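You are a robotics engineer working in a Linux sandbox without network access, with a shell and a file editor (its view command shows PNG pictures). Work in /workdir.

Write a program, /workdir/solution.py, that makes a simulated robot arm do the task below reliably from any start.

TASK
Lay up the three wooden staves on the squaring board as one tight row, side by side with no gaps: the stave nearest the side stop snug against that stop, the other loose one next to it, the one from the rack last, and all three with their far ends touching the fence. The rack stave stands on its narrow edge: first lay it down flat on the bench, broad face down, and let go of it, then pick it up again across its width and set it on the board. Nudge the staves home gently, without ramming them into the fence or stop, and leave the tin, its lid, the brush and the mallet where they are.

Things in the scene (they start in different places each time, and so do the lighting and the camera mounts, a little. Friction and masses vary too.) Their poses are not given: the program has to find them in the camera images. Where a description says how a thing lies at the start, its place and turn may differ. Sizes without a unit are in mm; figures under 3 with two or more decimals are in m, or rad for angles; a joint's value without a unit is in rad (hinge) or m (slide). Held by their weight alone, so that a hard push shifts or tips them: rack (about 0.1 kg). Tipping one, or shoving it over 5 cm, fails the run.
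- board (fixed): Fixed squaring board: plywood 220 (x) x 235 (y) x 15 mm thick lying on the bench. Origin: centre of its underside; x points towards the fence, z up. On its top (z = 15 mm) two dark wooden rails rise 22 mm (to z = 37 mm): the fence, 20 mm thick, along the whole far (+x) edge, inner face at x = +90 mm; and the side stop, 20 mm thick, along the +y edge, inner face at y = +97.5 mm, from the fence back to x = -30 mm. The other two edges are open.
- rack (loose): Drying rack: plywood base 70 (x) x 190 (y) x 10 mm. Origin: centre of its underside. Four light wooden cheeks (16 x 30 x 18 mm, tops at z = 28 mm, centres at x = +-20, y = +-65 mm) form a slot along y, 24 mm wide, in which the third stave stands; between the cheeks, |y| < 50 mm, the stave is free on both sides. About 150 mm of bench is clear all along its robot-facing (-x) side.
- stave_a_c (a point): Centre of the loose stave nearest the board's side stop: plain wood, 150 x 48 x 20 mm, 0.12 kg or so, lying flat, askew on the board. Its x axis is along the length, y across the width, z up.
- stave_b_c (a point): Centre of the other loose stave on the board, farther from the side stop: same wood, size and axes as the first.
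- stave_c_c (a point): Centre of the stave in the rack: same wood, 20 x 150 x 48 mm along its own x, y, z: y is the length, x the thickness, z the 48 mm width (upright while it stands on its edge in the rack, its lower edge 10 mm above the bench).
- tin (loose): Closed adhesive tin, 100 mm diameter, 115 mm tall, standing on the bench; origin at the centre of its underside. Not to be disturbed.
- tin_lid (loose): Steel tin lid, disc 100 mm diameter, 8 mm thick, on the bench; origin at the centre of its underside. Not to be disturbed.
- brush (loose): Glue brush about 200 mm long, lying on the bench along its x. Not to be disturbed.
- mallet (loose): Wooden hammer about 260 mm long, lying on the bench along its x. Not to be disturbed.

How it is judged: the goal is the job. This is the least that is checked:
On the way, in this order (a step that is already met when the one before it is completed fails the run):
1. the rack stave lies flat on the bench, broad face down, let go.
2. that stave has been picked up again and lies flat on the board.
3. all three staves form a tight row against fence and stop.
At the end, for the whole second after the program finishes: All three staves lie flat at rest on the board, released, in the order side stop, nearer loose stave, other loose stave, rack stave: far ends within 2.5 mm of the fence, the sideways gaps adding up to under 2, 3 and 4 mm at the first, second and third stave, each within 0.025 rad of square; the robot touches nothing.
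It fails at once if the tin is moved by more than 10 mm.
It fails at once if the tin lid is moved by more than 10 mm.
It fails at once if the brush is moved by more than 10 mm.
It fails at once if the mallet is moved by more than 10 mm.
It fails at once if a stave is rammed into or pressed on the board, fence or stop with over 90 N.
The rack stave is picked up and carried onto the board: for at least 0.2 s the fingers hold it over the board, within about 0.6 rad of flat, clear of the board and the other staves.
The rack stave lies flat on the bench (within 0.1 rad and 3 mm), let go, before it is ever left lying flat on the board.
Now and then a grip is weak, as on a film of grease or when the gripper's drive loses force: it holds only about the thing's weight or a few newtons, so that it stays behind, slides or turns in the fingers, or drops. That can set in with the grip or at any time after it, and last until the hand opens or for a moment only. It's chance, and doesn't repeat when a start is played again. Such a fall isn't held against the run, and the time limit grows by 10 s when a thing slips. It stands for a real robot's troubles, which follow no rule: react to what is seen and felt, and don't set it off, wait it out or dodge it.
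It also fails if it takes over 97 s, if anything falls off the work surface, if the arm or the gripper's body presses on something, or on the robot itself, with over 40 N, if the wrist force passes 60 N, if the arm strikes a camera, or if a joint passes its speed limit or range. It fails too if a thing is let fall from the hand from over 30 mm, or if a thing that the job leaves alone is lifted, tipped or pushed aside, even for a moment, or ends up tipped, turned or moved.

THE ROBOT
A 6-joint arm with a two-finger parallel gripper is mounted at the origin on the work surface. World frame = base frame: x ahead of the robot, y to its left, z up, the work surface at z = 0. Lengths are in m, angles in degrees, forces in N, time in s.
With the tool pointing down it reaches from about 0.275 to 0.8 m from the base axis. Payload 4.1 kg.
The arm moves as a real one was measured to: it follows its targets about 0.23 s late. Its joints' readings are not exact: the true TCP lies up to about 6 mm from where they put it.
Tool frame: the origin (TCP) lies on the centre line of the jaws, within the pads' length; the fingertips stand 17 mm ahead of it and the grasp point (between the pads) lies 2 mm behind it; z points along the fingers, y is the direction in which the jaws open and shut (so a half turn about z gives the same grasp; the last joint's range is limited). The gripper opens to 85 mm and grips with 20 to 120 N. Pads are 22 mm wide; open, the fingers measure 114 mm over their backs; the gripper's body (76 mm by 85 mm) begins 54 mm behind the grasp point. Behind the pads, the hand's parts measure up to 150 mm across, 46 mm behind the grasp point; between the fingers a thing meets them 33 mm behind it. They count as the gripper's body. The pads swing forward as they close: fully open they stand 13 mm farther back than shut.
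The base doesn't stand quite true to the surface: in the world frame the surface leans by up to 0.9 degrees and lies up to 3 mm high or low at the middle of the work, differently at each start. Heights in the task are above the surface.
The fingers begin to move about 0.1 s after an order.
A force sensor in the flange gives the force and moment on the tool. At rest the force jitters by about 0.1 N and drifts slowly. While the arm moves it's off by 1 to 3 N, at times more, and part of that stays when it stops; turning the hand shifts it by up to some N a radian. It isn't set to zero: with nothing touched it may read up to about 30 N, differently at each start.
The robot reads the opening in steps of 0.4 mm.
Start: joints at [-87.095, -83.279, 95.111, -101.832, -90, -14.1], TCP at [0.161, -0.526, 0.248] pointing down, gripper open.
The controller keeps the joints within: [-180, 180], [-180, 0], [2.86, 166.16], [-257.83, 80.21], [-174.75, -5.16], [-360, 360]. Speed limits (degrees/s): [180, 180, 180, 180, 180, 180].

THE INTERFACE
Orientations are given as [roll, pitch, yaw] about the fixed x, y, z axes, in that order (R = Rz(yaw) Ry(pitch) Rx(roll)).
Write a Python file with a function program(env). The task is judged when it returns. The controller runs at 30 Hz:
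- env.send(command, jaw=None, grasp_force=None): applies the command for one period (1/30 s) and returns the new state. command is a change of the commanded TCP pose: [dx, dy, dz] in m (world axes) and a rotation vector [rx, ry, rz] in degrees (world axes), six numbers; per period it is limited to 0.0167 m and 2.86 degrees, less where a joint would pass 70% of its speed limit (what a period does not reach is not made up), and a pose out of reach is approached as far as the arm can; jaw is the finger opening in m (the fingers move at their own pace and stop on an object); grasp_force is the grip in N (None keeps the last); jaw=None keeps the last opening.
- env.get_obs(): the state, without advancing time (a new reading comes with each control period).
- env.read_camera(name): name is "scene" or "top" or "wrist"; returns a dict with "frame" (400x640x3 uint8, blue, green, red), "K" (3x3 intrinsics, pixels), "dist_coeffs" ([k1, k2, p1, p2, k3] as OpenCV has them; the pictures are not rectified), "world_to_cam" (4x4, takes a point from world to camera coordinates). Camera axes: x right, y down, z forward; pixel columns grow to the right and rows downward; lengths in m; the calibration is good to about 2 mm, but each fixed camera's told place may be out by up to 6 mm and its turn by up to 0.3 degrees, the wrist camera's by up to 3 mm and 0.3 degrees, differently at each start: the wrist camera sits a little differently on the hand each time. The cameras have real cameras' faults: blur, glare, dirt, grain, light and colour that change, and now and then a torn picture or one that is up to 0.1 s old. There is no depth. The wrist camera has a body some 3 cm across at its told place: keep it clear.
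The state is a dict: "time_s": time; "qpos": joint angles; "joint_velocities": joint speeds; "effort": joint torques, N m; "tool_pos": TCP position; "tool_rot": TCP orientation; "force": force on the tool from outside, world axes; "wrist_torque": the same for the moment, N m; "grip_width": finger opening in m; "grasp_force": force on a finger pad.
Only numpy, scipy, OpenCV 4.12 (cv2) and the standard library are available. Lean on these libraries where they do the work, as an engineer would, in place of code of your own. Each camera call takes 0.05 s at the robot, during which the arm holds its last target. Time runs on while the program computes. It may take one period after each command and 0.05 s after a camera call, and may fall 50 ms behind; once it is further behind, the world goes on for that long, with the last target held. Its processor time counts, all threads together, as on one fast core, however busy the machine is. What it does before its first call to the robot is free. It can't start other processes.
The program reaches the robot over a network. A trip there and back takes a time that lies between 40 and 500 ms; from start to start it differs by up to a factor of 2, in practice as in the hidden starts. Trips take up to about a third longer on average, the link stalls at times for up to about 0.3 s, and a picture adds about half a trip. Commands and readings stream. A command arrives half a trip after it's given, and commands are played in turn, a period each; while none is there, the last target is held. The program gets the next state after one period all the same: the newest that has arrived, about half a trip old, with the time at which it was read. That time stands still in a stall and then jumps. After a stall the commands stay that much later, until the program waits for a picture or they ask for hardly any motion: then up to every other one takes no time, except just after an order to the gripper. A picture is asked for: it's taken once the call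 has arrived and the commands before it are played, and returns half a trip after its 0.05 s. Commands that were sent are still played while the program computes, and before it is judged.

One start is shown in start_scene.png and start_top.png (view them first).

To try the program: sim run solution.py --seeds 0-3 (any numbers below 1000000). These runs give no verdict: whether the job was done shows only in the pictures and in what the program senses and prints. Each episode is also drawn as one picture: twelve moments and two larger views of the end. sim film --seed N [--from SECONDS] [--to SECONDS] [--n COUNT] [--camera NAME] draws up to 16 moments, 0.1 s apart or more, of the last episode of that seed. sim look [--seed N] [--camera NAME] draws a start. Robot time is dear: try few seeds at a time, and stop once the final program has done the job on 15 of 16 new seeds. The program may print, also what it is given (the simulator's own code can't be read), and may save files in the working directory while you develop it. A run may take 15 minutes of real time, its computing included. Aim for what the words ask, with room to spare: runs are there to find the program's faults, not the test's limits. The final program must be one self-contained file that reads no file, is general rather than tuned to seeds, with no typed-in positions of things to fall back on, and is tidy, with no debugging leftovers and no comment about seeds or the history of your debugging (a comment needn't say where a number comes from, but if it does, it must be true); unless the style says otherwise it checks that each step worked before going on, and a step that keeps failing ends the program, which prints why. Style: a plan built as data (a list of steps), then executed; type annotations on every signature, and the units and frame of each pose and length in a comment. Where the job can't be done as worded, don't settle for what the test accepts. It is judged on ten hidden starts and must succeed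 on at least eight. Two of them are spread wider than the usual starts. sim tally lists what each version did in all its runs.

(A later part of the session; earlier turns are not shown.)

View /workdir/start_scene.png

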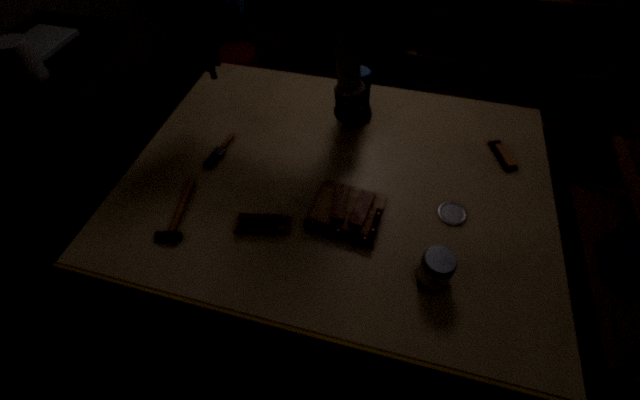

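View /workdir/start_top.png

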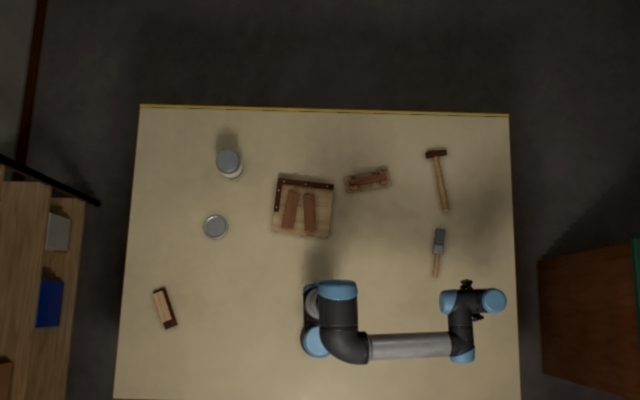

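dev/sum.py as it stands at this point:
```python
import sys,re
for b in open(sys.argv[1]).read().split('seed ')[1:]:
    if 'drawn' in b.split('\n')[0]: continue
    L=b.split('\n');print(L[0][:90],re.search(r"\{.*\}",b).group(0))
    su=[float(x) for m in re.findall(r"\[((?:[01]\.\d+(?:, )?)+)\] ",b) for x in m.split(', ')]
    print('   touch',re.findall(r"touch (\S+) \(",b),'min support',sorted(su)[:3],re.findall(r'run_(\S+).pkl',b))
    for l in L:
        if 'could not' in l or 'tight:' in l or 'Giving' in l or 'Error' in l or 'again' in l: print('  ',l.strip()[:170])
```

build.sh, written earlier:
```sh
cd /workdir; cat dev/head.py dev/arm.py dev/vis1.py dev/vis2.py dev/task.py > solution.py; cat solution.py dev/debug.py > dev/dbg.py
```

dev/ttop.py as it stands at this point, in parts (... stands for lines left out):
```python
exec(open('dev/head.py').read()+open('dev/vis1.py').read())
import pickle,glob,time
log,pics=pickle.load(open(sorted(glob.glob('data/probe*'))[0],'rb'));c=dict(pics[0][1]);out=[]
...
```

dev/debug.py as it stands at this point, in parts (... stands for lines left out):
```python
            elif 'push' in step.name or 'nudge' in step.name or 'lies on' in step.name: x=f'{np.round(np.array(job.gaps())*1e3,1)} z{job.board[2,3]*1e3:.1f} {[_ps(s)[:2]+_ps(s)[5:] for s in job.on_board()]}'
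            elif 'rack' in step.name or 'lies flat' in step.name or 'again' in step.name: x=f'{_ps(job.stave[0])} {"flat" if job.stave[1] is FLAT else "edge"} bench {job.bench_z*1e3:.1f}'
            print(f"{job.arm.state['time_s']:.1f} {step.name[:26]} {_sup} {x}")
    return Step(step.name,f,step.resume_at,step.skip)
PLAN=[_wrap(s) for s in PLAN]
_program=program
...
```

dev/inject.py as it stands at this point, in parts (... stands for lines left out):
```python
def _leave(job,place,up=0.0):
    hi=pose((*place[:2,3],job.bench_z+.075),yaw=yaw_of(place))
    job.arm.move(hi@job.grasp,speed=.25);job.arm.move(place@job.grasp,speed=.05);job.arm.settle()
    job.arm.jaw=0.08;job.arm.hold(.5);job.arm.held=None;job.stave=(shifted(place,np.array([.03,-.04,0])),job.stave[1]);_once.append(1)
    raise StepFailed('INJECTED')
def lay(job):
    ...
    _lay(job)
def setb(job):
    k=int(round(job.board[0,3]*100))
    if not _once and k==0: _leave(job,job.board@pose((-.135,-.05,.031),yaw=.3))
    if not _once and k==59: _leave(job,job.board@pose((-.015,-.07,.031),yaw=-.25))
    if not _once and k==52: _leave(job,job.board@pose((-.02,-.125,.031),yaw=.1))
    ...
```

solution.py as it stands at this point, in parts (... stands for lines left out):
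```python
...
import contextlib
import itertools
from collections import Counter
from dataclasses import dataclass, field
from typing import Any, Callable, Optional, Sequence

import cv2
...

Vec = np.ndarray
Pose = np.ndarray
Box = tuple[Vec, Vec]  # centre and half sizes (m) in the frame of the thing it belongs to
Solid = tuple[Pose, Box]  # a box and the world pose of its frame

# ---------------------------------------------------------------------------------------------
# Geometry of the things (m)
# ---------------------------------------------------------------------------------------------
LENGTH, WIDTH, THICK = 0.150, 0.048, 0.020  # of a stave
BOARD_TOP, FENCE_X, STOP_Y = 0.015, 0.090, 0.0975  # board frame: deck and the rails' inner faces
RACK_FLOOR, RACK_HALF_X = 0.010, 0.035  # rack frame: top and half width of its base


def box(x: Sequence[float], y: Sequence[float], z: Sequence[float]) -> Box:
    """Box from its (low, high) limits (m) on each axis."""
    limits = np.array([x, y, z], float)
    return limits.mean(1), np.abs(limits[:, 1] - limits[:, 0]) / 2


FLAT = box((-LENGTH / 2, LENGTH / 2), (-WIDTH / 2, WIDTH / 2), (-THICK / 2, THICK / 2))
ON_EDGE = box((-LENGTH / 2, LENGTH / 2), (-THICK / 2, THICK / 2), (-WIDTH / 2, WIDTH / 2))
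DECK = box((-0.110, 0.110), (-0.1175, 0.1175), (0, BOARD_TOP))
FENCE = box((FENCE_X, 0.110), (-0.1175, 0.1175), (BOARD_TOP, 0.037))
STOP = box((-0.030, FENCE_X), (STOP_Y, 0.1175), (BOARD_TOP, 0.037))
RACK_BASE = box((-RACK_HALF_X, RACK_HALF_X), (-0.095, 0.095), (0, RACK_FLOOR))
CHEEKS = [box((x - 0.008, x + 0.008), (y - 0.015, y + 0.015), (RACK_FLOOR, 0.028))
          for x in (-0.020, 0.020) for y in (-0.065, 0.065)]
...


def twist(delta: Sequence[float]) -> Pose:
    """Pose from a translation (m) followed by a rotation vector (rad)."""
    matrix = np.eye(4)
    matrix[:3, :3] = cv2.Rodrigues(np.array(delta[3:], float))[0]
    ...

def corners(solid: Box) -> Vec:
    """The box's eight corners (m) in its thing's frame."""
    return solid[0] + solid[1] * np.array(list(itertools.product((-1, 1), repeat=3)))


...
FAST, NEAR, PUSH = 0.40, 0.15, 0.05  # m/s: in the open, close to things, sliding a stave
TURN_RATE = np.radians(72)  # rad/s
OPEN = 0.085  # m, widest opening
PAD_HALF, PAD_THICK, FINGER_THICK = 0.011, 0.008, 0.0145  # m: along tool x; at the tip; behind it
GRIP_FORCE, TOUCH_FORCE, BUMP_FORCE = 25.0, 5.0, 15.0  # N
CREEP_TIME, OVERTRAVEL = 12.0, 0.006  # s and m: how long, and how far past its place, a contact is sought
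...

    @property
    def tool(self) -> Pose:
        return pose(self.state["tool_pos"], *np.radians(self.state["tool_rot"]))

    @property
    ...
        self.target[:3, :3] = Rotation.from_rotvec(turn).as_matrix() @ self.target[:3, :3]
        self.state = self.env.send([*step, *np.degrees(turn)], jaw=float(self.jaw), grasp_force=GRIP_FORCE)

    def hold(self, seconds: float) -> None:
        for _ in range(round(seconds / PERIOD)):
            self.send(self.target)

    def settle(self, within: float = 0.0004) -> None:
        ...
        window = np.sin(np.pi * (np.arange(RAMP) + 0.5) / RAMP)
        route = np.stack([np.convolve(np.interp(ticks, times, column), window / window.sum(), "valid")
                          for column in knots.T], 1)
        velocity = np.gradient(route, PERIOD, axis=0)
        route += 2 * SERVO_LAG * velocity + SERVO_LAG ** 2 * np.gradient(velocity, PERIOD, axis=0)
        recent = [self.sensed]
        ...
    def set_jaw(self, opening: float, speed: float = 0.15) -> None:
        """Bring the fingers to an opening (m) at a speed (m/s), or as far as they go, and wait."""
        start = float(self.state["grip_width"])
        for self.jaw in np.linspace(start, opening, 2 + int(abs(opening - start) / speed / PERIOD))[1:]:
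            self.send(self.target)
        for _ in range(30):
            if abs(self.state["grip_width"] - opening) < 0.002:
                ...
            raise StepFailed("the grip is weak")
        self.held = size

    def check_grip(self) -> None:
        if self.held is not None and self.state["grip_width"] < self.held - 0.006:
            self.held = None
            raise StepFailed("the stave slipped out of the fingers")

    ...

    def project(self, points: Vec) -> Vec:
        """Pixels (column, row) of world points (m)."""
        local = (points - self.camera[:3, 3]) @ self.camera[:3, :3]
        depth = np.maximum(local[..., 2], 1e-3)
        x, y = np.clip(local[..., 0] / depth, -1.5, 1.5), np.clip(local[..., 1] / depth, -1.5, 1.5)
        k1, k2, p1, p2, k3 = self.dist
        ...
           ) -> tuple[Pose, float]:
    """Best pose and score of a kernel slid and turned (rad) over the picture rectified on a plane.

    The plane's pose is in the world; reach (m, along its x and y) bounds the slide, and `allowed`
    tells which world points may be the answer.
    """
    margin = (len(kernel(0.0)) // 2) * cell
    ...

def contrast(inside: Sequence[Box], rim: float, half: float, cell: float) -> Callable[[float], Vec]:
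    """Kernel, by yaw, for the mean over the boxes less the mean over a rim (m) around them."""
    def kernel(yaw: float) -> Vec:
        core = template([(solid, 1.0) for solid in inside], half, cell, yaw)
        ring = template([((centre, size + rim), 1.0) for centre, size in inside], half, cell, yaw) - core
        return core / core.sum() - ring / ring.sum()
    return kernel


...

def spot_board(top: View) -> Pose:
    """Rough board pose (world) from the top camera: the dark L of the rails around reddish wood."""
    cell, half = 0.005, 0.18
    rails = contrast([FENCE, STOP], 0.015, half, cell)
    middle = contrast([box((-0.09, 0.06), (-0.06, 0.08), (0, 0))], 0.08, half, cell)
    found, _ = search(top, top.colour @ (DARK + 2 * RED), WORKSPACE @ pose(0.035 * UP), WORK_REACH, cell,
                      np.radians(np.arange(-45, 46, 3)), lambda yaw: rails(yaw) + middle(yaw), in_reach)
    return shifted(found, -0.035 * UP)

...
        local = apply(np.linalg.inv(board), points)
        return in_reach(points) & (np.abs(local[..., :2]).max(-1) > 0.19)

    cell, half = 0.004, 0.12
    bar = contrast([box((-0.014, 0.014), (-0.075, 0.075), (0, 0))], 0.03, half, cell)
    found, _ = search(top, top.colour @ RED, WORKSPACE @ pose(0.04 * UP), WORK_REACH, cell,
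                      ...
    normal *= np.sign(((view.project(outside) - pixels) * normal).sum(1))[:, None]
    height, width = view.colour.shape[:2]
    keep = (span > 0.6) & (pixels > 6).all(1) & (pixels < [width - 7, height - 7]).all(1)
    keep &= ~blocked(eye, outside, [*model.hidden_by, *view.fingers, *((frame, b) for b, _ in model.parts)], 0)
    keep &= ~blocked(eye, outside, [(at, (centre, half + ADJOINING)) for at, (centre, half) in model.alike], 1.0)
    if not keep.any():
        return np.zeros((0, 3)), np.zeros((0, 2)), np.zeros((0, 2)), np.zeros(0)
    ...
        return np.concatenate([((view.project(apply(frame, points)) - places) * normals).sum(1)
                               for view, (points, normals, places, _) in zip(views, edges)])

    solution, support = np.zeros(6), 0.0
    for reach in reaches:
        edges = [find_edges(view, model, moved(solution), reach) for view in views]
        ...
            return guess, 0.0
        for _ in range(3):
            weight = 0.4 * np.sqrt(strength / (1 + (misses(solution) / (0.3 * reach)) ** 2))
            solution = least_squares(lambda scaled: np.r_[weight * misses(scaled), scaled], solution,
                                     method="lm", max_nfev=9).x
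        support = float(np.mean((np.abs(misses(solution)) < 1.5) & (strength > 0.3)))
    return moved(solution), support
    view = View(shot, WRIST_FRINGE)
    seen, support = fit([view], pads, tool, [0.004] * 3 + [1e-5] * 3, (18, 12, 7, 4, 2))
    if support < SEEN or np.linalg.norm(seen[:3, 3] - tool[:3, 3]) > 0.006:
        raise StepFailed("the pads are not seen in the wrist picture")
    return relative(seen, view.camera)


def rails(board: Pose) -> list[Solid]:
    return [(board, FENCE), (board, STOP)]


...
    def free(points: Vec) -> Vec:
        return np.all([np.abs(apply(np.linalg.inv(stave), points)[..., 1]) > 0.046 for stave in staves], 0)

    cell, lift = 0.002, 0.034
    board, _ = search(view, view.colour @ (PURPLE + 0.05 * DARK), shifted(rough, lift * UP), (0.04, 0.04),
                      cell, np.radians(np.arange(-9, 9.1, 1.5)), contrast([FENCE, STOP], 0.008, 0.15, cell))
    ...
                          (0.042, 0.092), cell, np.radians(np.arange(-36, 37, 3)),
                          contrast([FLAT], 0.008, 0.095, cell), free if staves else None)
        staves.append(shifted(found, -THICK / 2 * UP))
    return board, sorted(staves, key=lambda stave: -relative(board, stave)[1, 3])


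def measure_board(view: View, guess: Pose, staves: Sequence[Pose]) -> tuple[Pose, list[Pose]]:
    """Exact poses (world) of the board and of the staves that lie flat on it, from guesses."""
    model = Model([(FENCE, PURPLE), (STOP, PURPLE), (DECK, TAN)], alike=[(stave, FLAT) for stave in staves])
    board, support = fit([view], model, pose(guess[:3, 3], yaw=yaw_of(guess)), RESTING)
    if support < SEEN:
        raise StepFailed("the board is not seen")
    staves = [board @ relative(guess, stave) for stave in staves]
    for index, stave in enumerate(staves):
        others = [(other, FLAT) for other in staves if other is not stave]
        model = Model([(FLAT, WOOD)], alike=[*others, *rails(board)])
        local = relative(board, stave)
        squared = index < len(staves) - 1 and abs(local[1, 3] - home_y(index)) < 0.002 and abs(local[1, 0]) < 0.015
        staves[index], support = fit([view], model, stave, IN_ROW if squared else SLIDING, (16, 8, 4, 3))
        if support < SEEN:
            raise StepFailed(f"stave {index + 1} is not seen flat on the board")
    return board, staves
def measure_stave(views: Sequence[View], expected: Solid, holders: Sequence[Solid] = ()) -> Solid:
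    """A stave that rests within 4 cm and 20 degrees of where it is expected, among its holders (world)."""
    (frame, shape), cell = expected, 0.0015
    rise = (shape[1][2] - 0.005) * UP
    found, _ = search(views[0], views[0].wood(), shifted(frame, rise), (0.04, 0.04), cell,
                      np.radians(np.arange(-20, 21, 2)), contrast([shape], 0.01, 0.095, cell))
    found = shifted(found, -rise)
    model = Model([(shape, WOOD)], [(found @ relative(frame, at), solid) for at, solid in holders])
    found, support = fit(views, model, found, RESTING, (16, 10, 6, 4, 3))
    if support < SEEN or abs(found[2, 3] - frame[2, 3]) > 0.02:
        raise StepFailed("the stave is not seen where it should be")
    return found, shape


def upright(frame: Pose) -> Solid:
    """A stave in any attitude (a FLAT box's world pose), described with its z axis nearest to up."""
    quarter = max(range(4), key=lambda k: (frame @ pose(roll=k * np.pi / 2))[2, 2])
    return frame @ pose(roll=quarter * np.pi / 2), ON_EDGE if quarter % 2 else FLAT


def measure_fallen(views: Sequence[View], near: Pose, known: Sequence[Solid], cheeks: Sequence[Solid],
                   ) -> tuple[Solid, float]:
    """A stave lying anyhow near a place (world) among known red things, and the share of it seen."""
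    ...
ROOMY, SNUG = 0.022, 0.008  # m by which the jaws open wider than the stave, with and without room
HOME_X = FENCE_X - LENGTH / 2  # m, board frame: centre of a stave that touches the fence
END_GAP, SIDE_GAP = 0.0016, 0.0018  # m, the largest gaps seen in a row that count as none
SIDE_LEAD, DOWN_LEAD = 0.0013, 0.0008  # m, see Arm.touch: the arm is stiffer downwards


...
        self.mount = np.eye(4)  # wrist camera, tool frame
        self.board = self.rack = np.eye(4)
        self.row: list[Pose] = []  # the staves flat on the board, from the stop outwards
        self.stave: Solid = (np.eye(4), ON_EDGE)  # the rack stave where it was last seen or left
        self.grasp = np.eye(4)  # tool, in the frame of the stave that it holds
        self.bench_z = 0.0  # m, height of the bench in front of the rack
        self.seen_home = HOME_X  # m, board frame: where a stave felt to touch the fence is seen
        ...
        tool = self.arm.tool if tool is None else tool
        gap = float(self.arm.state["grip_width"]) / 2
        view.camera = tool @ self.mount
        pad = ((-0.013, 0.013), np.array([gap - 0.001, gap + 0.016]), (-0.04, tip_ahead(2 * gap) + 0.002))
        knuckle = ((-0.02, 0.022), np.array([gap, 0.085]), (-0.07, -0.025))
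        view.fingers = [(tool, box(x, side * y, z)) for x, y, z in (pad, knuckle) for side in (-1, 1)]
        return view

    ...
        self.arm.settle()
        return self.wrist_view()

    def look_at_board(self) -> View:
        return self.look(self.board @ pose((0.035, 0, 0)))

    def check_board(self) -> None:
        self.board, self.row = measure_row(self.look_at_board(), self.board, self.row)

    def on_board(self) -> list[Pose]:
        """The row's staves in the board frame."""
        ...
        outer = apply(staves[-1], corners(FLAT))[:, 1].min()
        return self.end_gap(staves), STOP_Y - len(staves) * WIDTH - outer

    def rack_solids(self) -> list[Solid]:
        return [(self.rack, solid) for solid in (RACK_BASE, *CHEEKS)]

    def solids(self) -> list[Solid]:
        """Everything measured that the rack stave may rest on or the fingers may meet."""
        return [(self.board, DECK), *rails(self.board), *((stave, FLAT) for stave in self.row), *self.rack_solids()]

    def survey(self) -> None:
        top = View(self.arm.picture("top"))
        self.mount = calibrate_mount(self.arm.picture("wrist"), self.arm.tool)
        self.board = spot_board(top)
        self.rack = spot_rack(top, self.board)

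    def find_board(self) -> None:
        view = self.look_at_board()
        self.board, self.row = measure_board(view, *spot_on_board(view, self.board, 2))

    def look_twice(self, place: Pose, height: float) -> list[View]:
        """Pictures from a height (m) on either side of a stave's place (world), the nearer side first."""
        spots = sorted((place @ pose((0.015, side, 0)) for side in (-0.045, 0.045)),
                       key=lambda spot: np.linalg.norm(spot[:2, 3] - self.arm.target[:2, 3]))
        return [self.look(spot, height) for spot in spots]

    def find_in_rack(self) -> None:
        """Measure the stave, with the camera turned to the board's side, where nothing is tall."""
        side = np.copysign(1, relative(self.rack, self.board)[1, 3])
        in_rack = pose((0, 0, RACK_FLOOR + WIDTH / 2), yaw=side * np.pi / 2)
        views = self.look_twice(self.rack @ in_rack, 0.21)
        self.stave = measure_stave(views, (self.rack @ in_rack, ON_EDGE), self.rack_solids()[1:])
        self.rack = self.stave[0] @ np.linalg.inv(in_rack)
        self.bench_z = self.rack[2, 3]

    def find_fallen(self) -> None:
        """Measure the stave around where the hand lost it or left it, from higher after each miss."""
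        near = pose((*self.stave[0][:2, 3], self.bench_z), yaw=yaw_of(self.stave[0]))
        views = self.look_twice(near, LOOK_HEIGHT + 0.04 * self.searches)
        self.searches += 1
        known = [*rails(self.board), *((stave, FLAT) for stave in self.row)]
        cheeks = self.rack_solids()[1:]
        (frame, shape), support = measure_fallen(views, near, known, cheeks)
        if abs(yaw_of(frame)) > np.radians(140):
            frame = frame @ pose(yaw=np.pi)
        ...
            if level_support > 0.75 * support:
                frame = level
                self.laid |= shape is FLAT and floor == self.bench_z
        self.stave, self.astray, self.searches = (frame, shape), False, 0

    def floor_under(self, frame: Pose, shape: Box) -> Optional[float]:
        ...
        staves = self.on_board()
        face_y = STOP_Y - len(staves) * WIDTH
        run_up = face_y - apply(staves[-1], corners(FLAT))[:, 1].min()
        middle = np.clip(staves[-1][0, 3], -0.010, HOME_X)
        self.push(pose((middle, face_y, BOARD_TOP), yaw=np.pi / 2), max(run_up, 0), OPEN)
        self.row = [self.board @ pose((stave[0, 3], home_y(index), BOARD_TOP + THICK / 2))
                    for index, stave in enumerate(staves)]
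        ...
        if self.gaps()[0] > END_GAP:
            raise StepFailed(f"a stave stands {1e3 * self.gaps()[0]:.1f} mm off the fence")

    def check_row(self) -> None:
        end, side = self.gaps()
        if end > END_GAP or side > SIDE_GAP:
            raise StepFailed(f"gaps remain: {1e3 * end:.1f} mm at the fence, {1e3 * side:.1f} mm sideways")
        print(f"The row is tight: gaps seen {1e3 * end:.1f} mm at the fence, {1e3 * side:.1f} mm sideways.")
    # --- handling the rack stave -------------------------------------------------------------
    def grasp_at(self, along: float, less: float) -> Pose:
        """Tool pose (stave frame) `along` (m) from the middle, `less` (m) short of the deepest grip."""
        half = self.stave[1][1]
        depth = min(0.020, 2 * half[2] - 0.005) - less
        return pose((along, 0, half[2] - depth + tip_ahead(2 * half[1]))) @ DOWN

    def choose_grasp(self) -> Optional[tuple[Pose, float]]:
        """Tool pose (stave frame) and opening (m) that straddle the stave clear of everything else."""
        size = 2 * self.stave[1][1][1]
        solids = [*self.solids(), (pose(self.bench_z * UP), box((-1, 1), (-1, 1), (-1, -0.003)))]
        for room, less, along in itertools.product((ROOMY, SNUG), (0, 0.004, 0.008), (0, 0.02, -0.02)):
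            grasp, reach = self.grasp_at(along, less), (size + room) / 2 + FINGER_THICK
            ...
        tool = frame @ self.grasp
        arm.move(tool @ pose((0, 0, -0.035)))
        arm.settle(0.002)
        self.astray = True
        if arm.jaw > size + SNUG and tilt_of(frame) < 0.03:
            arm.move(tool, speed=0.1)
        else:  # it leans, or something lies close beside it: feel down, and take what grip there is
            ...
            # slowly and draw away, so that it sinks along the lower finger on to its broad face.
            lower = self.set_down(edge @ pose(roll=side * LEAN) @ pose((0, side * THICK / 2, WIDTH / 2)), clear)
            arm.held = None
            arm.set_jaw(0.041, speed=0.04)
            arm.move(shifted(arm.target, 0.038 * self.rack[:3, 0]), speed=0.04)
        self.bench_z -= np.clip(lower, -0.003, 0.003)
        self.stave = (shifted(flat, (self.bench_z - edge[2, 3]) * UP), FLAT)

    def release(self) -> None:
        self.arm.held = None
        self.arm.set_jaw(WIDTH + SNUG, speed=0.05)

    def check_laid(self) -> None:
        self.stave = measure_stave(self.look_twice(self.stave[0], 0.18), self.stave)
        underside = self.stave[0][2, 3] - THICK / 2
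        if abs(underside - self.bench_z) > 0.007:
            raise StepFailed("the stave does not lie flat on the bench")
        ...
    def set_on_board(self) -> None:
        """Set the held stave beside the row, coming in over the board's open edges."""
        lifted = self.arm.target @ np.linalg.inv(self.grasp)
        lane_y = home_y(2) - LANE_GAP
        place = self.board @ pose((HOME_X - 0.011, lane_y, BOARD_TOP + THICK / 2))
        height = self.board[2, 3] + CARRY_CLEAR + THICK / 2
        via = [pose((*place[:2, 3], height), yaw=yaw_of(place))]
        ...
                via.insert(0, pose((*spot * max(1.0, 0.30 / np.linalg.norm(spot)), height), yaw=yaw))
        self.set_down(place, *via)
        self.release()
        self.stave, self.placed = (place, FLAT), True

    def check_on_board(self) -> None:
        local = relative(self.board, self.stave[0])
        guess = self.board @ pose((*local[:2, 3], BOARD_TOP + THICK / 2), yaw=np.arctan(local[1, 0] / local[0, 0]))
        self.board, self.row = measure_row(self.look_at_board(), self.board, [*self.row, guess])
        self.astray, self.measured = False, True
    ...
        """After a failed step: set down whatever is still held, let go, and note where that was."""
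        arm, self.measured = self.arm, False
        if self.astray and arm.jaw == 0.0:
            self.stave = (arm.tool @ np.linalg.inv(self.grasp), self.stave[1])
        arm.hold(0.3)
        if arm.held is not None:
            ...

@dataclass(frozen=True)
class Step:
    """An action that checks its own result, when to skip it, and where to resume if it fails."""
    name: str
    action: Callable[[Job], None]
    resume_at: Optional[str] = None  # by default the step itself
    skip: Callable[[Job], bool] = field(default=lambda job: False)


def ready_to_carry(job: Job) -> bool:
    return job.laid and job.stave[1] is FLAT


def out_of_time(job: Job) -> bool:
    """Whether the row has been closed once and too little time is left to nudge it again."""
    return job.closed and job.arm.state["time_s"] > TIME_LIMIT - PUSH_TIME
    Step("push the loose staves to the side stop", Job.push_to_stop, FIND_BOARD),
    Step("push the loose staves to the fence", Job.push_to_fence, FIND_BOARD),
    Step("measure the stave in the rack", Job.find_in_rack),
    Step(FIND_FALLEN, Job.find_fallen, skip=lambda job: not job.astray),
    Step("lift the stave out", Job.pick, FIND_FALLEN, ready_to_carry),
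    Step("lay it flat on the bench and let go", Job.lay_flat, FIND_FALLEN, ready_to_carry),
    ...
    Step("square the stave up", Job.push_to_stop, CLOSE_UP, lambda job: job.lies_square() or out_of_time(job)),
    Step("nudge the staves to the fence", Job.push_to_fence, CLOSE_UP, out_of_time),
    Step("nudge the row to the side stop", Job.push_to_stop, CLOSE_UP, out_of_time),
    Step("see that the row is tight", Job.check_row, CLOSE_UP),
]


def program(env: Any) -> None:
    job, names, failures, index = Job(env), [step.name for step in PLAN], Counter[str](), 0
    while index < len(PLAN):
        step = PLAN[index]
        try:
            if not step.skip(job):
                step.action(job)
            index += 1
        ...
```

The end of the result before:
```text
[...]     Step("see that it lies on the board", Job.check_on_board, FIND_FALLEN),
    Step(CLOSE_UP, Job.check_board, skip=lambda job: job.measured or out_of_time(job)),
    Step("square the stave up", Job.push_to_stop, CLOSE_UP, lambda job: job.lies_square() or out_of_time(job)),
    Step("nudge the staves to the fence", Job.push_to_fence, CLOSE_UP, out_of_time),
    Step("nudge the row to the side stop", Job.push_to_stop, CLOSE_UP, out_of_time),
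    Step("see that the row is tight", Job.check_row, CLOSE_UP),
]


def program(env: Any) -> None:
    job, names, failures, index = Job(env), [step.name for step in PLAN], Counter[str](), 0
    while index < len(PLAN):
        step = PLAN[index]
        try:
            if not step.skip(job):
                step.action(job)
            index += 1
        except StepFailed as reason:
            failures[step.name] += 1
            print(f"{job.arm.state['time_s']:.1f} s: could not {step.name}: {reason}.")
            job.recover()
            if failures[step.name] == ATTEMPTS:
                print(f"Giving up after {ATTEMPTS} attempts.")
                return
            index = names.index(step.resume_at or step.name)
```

```bash
cd /workdir; python3 - <<'E'
exec(open('dev/ed.py').read())
H='dev/head.py'
rep(H,("from dataclasses import dataclass, field\nfrom typing import Any, Callable, Optional, Sequence","from typing import Any, Callable, NamedTuple, Optional, Sequence"),
('''Box = tuple[Vec, Vec]  # centre and half sizes (m) in the frame of the thing it belongs to
Solid = tuple[Pose, Box]  # a box and the world pose of its frame
''','''

class Box(NamedTuple):
    centre: Vec  # m, in the frame of the thing it belongs to
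    half: Vec  # m, half sizes along that frame's axes


class Solid(NamedTuple):
    frame: Pose  # world
    shape: Box

'''),
("return limits.mean(1), np.abs(limits[:, 1] - limits[:, 0]) / 2","return Box(limits.mean(1), np.abs(limits[:, 1] - limits[:, 0]) / 2)"),
("solid[0] + solid[1] *","solid.centre + solid.half *"),
("RACK_FLOOR, RACK_HALF_X = 0.010, 0.035  # rack frame: top and half width of its base","RACK_FLOOR = 0.010  # rack frame: top of its base"),
("(-RACK_HALF_X, RACK_HALF_X)","(-0.035, 0.035)"),
("DECK = box","# In the board's frame:\nDECK = box"),("RACK_BASE = box","# In the rack's frame:\nRACK_BASE = box"),
("FLAT = box","# In a stave's frame:\nFLAT = box"),
('"""Pose from a translation (m) followed by a rotation vector (rad)."""','"""Pose from six numbers: a position (m), then a rotation vector (rad)."""'),
("from typing","from dataclasses import dataclass\nfrom typing"))
rep(A,('''        return pose(self.state["tool_pos"]''','''        """The reported tool pose."""
        return pose(self.state["tool_pos"]'''),
('''    def hold(self, seconds: float) -> None:
''','''    def hold(self, seconds: float) -> None:
        """Keep the present target."""
'''),
('''        for self.jaw in np.linspace(start, opening, 2 + int(abs(opening - start) / speed / PERIOD))[1:]:
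''','''        for width in np.linspace(start, opening, 2 + int(abs(opening - start) / speed / PERIOD))[1:]:
            self.jaw = float(width)
'''),
('''    def check_grip(self) -> None:
''','''    def check_grip(self) -> None:
        """Fail if the fingers have closed past what they should be holding."""
'''),
("PAD_HALF, PAD_THICK, FINGER_THICK = 0.011, 0.008, 0.0145  # m: along tool x; at the tip; behind it",
 "PAD_HALF = 0.011  # m, half a pad's width along tool x\nPAD_THICK, FINGER_THICK = 0.008, 0.0145  # m along tool y: a finger at its tip, and farther back"),
("        velocity = np.gradient","        velocity = np.gradient"))
between(V1,"        depth = np.maximum","\n    def wood",'''        local[..., 2] = np.maximum(local[..., 2], np.abs(local[..., :2]).max(-1) / 1.5)  # keep it in the lens
        pixels, _ = cv2.projectPoints(local.reshape(-1, 1, 3), np.zeros(3), np.zeros(3), self.K, self.dist)
        return pixels.reshape(*points.shape[:-1], 2)
''')
rep(V1,("        local = (points - self.camera[:3, 3])","        if points.size == 0:\n            return np.zeros((0, 2))\n        local = (points - self.camera[:3, 3])"),
('''    cell, half = 0.005, 0.18
    rails = contrast''','''    def kernel(yaw: float) -> Vec:
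        return border(yaw) + middle(yaw)

    cell, half = 0.005, 0.18  # m
    border = contrast'''),
("lambda yaw: rails(yaw) + middle(yaw)","kernel"),
("cell, half = 0.004, 0.12","cell, half = 0.004, 0.12  # m"),
("[((centre, size + rim), 1.0)","[(Box(centre, size + rim), 1.0)"),
("""    The plane's pose is in the world; reach (m, along its x and y) bounds the slide, and `allowed`
    tells which world points may be the answer.""","""    The plane's pose is in the world; reach (m, along its x and y) bounds the slide, which goes in
    steps of `cell` (m), and `allowed` tells which world points may be the answer."""))
rep(V,
('''    solution, support = np.zeros(6), 0.0''','''    def residuals(scaled: Vec) -> Vec:
        return np.r_[weight * misses(scaled), scaled]

    solution, support = np.zeros(6), 0.0'''),
('''least_squares(lambda scaled: np.r_[weight * misses(scaled), scaled], solution,
                                     method="lm", max_nfev=9).x''','''least_squares(residuals, solution, method="lm", max_nfev=9).x'''),
('''        raise StepFailed("the pads are not seen in the wrist picture")
''','''        print("The pads are not seen clearly; taking the wrist camera's pose as told.")
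        seen = tool
'''),
("[(board, FENCE), (board, STOP)]","[Solid(board, FENCE), Solid(board, STOP)]"),
('''def rails(board: Pose) -> list[Solid]:
''','''def flat_solids(staves: Sequence[Pose]) -> list[Solid]:
    """The solids of staves that lie flat at these poses (world)."""
    return [Solid(stave, FLAT) for stave in staves]


def rails(board: Pose) -> list[Solid]:
    """The fence and the side stop of a board at this pose (world)."""
'''),
("alike=[(stave, FLAT) for stave in staves]","alike=flat_solids(staves)"),
("[(other, FLAT) for other in staves if other is not stave]","flat_solids([other for other in staves if other is not stave])"),
("    return board, sorted(staves, key=lambda stave: -relative(board, stave)[1, 3])","    return board, [staves[k] for k in np.argsort([-relative(board, stave)[1, 3] for stave in staves])]"),
("cell, lift = 0.002, 0.034","cell, lift = 0.002, 0.034  # m; the search is made at about the height of the tops"),
("(shape[1][2] - 0.005)","(shape.half[2] - 0.005)"),
("[(found @ relative(frame, at), solid) for","[Solid(found @ relative(frame, at), solid) for"),
("    return found, shape\n","    return Solid(found, shape)\n"),
("    quarter = max(range(4), key=lambda k: (frame @ pose(roll=k * np.pi / 2))[2, 2])\n    return frame @ pose(roll=quarter * np.pi / 2), ON_EDGE if quarter % 2 else FLAT",
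 "    quarter = np.argmin([tilt_of(frame @ pose(roll=k * np.pi / 2)) for k in range(4)])\n    return Solid(frame @ pose(roll=quarter * np.pi / 2), ON_EDGE if quarter % 2 else FLAT)"),
("[(at, (centre, half + ADJOINING)) for at, (centre, half) in model.alike], 1.0)","padded, 1.0)"),
('''    keep &= ~blocked(eye, outside, [*model.hidden_by, *view.fingers, *((frame, b) for b, _ in model.parts)], 0)
''','''    own = [Solid(frame, part) for part, _ in model.parts]
    padded = [Solid(at, Box(centre, half + ADJOINING)) for at, (centre, half) in model.alike]
    keep &= ~blocked(eye, outside, [*model.hidden_by, *view.fingers, *own], 0.0)
'''))
between(V,"def measure_fallen","    if support < SEEN:\n        raise StepFailed(\"the stave is not to be",'''def measure_fallen(views: Sequence[View], near: Pose, reach: float, known: Sequence[Solid],
                   cheeks: Sequence[Solid]) -> tuple[Solid, float]:
    """A stave lying anyhow within reach (m) of a place (world), and the share of its outline seen."""
    view, cell = views[0], 0.003  # m
    found, _ = search(view, view.wood(known), shifted(near, 0.025 * UP), (reach, reach), cell,
                      np.radians(np.arange(-90, 90, 5)),
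                      contrast([box((-0.075, 0.075), (-0.018, 0.018), (0, 0))], 0.02, 0.11, cell))
    model, sight = Model([(FLAT, WOOD)], cheeks, known), found[:3, 3] - view.camera[:3, 3]
    attitudes = ((-0.015, 0), (0.008, 0), (0, 0.7), (0, -0.7), (0.004, np.pi / 2))  # m higher, rad of roll
    fits = [fit(views, model, shifted(found, rise * sight / sight[2]) @ pose(roll=roll), TUMBLED, (20, 12, 7, 4, 3))
            for rise, roll in attitudes]
    frame, support = fits[np.argmax([share for _, share in fits])]
''')
s=open(T).read()
s=s.replace("self.stave[1][1][1]","self.stave.shape.half[1]").replace("self.stave[1][1]","self.stave.shape.half").replace("self.stave[0]","self.stave.frame").replace("self.stave[1]","self.stave.shape").replace("job.stave[1]","job.stave.shape").replace("shape[1][","shape.half[").replace("DECK[1]","DECK.half").replace("*((stave, FLAT) for stave in self.row)","*flat_solids(self.row)")
open(T,'w').write(s)
rep(T,
("self.stave: Solid = (np.eye(4), ON_EDGE)","self.stave = Solid(np.eye(4), ON_EDGE)"),
("        self.grasp = np.eye(4)","        self.taken_from = np.zeros(3)  # m, where it was last picked up\n        self.grasp = np.eye(4)"),
("[(tool, box(x, side","[Solid(tool, box(x, side"),
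("[(self.rack, solid) for","[Solid(self.rack, solid) for"),
("[(self.board, DECK), *rails(self.board), *flat_solids(self.row), *self.rack_solids()]","[Solid(self.board, DECK), *rails(self.board), *flat_solids(self.row), *self.rack_solids()]"),
("(self.rack @ in_rack, ON_EDGE)","Solid(self.rack @ in_rack, ON_EDGE)"),
("= (frame, shape), False, 0","= Solid(frame, shape), False, 0"),
("(pose(self.bench_z * UP), box","Solid(pose(self.bench_z * UP), box"),
("self.stave = (shifted(flat","self.stave = Solid(shifted(flat"),
("= (place, FLAT), True","= Solid(place, FLAT), True"),
("self.stave = (arm.tool","self.stave = Solid(arm.tool"),
("        self.astray = True\n","        self.astray, self.taken_from = True, frame[:3, 3]\n"),
('''        top = View(self.arm.picture("top"))
''','''        """Find the board and the rack roughly, and calibrate the wrist camera."""
        shots = [self.arm.picture("top") for _ in range(3)]
        top = View({**shots[0], "frame": np.median([shot["frame"] for shot in shots], 0).astype(np.uint8)})
'''),
('''        spots = sorted((place @ pose((0.015, side, 0)) for side in (-0.045, 0.045)),
                       key=lambda spot: np.linalg.norm(spot[:2, 3] - self.arm.target[:2, 3]))
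        return [self.look(spot, height) for spot in spots]
''','''        nearer = np.copysign(0.045, relative(place, self.arm.target)[1, 3])  # m, along the place's y
        return [self.look(place @ pose((0.015, side, 0)), height) for side in (nearer, -nearer)]
'''),
('''        """Measure the stave around where the hand lost it or left it, from higher after each miss."""
        near = pose((*self.stave.frame[:2, 3], self.bench_z), yaw=yaw_of(self.stave.frame))
        views = self.look_twice(near, LOOK_HEIGHT + 0.04 * self.searches)
''','''        """Measure the stave where the hand lost it or left it; after a miss, wider and back along its way."""
        back, reach, height = SEARCHES[min(self.searches, len(SEARCHES) - 1)]
        spot = (1 - back) * self.stave.frame[:2, 3] + back * self.taken_from[:2]
        near = pose((*spot, self.bench_z), yaw=yaw_of(self.stave.frame))
        views = self.look_twice(near, height)
'''),
("measure_fallen(views, near, known, cheeks)","measure_fallen(views, near, reach, known, cheeks)"),
("SIDE_LEAD, DOWN_LEAD =","# Searches for a fallen stave: share of the way back to where it was picked up, reach (m), TCP height (m).\nSEARCHES = ((0.0, 0.09, LOOK_HEIGHT), (0.0, 0.15, 0.30), (1.0, 0.12, 0.30), (0.5, 0.15, 0.30))\nSIDE_LEAD, DOWN_LEAD ="),
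("    def check_board(self) -> None:\n",'    def check_board(self) -> None:\n        """Measure the board and the row again."""\n'),
("    def find_board(self) -> None:\n",'    def find_board(self) -> None:\n        """Measure the board and its two loose staves, wherever on it they lie."""\n'),
("    def check_row(self) -> None:\n",'    def check_row(self) -> None:\n        """Fail unless the last measurement shows no gaps."""\n'),
("    def release(self) -> None:\n",'    def release(self) -> None:\n        """Let go of a flat stave, opening no wider than the lane allows."""\n'),
("    def check_laid(self) -> None:\n",'    def check_laid(self) -> None:\n        """Measure the stave that was let go, and fail unless it lies flat on the bench."""\n'),
("    def check_on_board(self) -> None:\n",'    def check_on_board(self) -> None:\n        """Measure the row with the rack stave as its third, and fail unless that lies flat on the deck."""\n'),
("    def rack_solids(self) -> list[Solid]:\n",'    def rack_solids(self) -> list[Solid]:\n        """The rack\'s base, then its cheeks."""\n'),
("    def look_at_board(self) -> View:\n",'    def look_at_board(self) -> View:\n        """A wrist picture of the whole board."""\n'),
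("        pad = ((-0.013","        # Limits (m, tool frame) of the parts of the finger on the +y side.\n        pad = ((-0.013"),
("        lane_y = home_y(2) - LANE_GAP\n","        lane_y = home_y(2) - LANE_GAP  # m, board frame; it stops 11 mm short of the fence\n"),
("            arm.set_jaw(0.041, speed=0.04)\n","            arm.set_jaw(0.041, speed=0.04)  # m: the lower fingertip ends just above the bench\n"),
("        middle = np.clip(staves[-1][0, 3], -0.010, HOME_X)\n","        middle = np.clip(staves[-1][0, 3], -0.010, HOME_X)  # m, board frame x: opposite the stop\n"),
("skip: Callable[[Job], bool] = field(default=lambda job: False)","skip_if: Sequence[Callable[[Job], bool]] = ()  # any one of these"),
("if not step.skip(job):","if not any(condition(job) for condition in step.skip_if):"),
('"""An action that checks its own result, when to skip it, and where to resume if it fails."""','"""An action that fails if its check does, where to resume then, and when to skip it."""'),
)
between(T,"def ready_to_carry","def out_of_time",'''def located(job: Job) -> bool:
    return not job.astray


def laid_flat(job: Job) -> bool:
    return job.laid and job.stave.shape is FLAT


def empty_handed(job: Job) -> bool:
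    return job.arm.held is None


def row_measured(job: Job) -> bool:
    return job.measured


''')
between(T,"    Step(FIND_FALLEN,","    Step(\"see that the row",'''    Step(FIND_FALLEN, Job.find_fallen, skip_if=[located]),
    Step("lift the stave out", Job.pick, FIND_FALLEN, [laid_flat]),
    Step("lay it flat on the bench and let go", Job.lay_flat, FIND_FALLEN, [empty_handed]),
    Step("see that it lies flat", Job.check_laid, FIND_FALLEN, [located]),
    Step("pick it up across its width", Job.pick, FIND_FALLEN, [Job.lies_in_lane]),
    Step("set it on the board", Job.set_on_board, FIND_FALLEN, [empty_handed]),
    Step("see that it lies on the board", Job.check_on_board, FIND_FALLEN),
    Step(CLOSE_UP, Job.check_board, skip_if=[row_measured, out_of_time]),
    Step("square the stave up", Job.push_to_stop, CLOSE_UP, [Job.lies_square, out_of_time]),
    Step("nudge the staves to the fence", Job.push_to_fence, CLOSE_UP, [out_of_time]),
    Step("nudge the row to the side stop", Job.push_to_stop, CLOSE_UP, [out_of_time]),
''')
rep(T,("def program(env: Any) -> None:\n",'def program(env: Any) -> None:\n    """Execute the plan."""\n'))
for f in('dev/debug.py','dev/inject.py'):
    s=open(f).read().replace("step.skip)","step.skip_if)").replace("s.skip)","s.skip_if)").replace("job.stave=(shifted","job.stave=Solid(shifted").replace("if not _once and k==0","if not _once and k==45");open(f,'w').write(s)
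E
sh dev/build.sh; grep -n lambda solution.py; awk 'length>120' solution.py; python3 -m pyflakes solution.py; wc -l solution.py; cat solution.py dev/inject.py dev/debug.py > dev/inj.py; rm data/run*;  sim run dev/inj.py --seeds 0,11,46 > log2.txt; python3 dev/sum.py log2.txt
```

```text
1110 solution.py
0: ran (80.78 s, 1.97 s of it while the program computed) {'wrist_N': 13.77, 'joint_speed': 0.55}
   touch ['-0.7', '0.1', '0.9', '0.1', '0.0', '-0.9'] min support [0.25, 0.31, 0.68] ['0.58_0.24']
   31.6 s: could not lay it flat on the bench and let go: INJECTED.
   35.3 look for the stave again [0.25, 0.31, 1.0, 0.68, 1.0, 1.0] [508.4, -93.2, 28.1, -0.0, 0.0, 100.2] edge bench 4.7
   The row is tight: gaps seen 0.8 mm at the fence, 1.7 mm sideways.
11: ran (90.17 s, 1.88 s of it while the program computed) {'wrist_N': 17.66, 'joint_speed': 0.48}
   touch ['1.8', '-0.1', '1.9', 'None', '2.1', '0.5', '1.6'] min support [0.38, 0.8, 0.8] ['0.45_0.10']
   47.4 s: could not set it on the board: INJECTED.
   50.5 look for the stave again [1.0, 1.0, 0.8, 1.0, 0.38] [301.0, 73.4, 13.9, -0.9, -8.2, 6.4] flat bench 1.7
   The row is tight: gaps seen 0.4 mm at the fence, 0.2 mm sideways.
46: ran (77.49 s, 1.93 s of it while the program computed) {'wrist_N': 18.43, 'joint_speed': 0.5}
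   touch ['0.6', '-0.9', '0.2', '1.4', '-1.0', '0.3'] min support [0.31, 0.65, 0.75] ['0.59_0.15']
   45.8 s: could not set it on the board: INJECTED.
   48.9 look for the stave again [0.92, 0.92, 0.92, 0.92, 0.31, 0.75] [580.6, 84.2, 24.2, 0.0, -0.1, -10.9] flat bench 2.4
   The row is tight: gaps seen 0.5 mm at the fence, -0.1 mm sideways.
```

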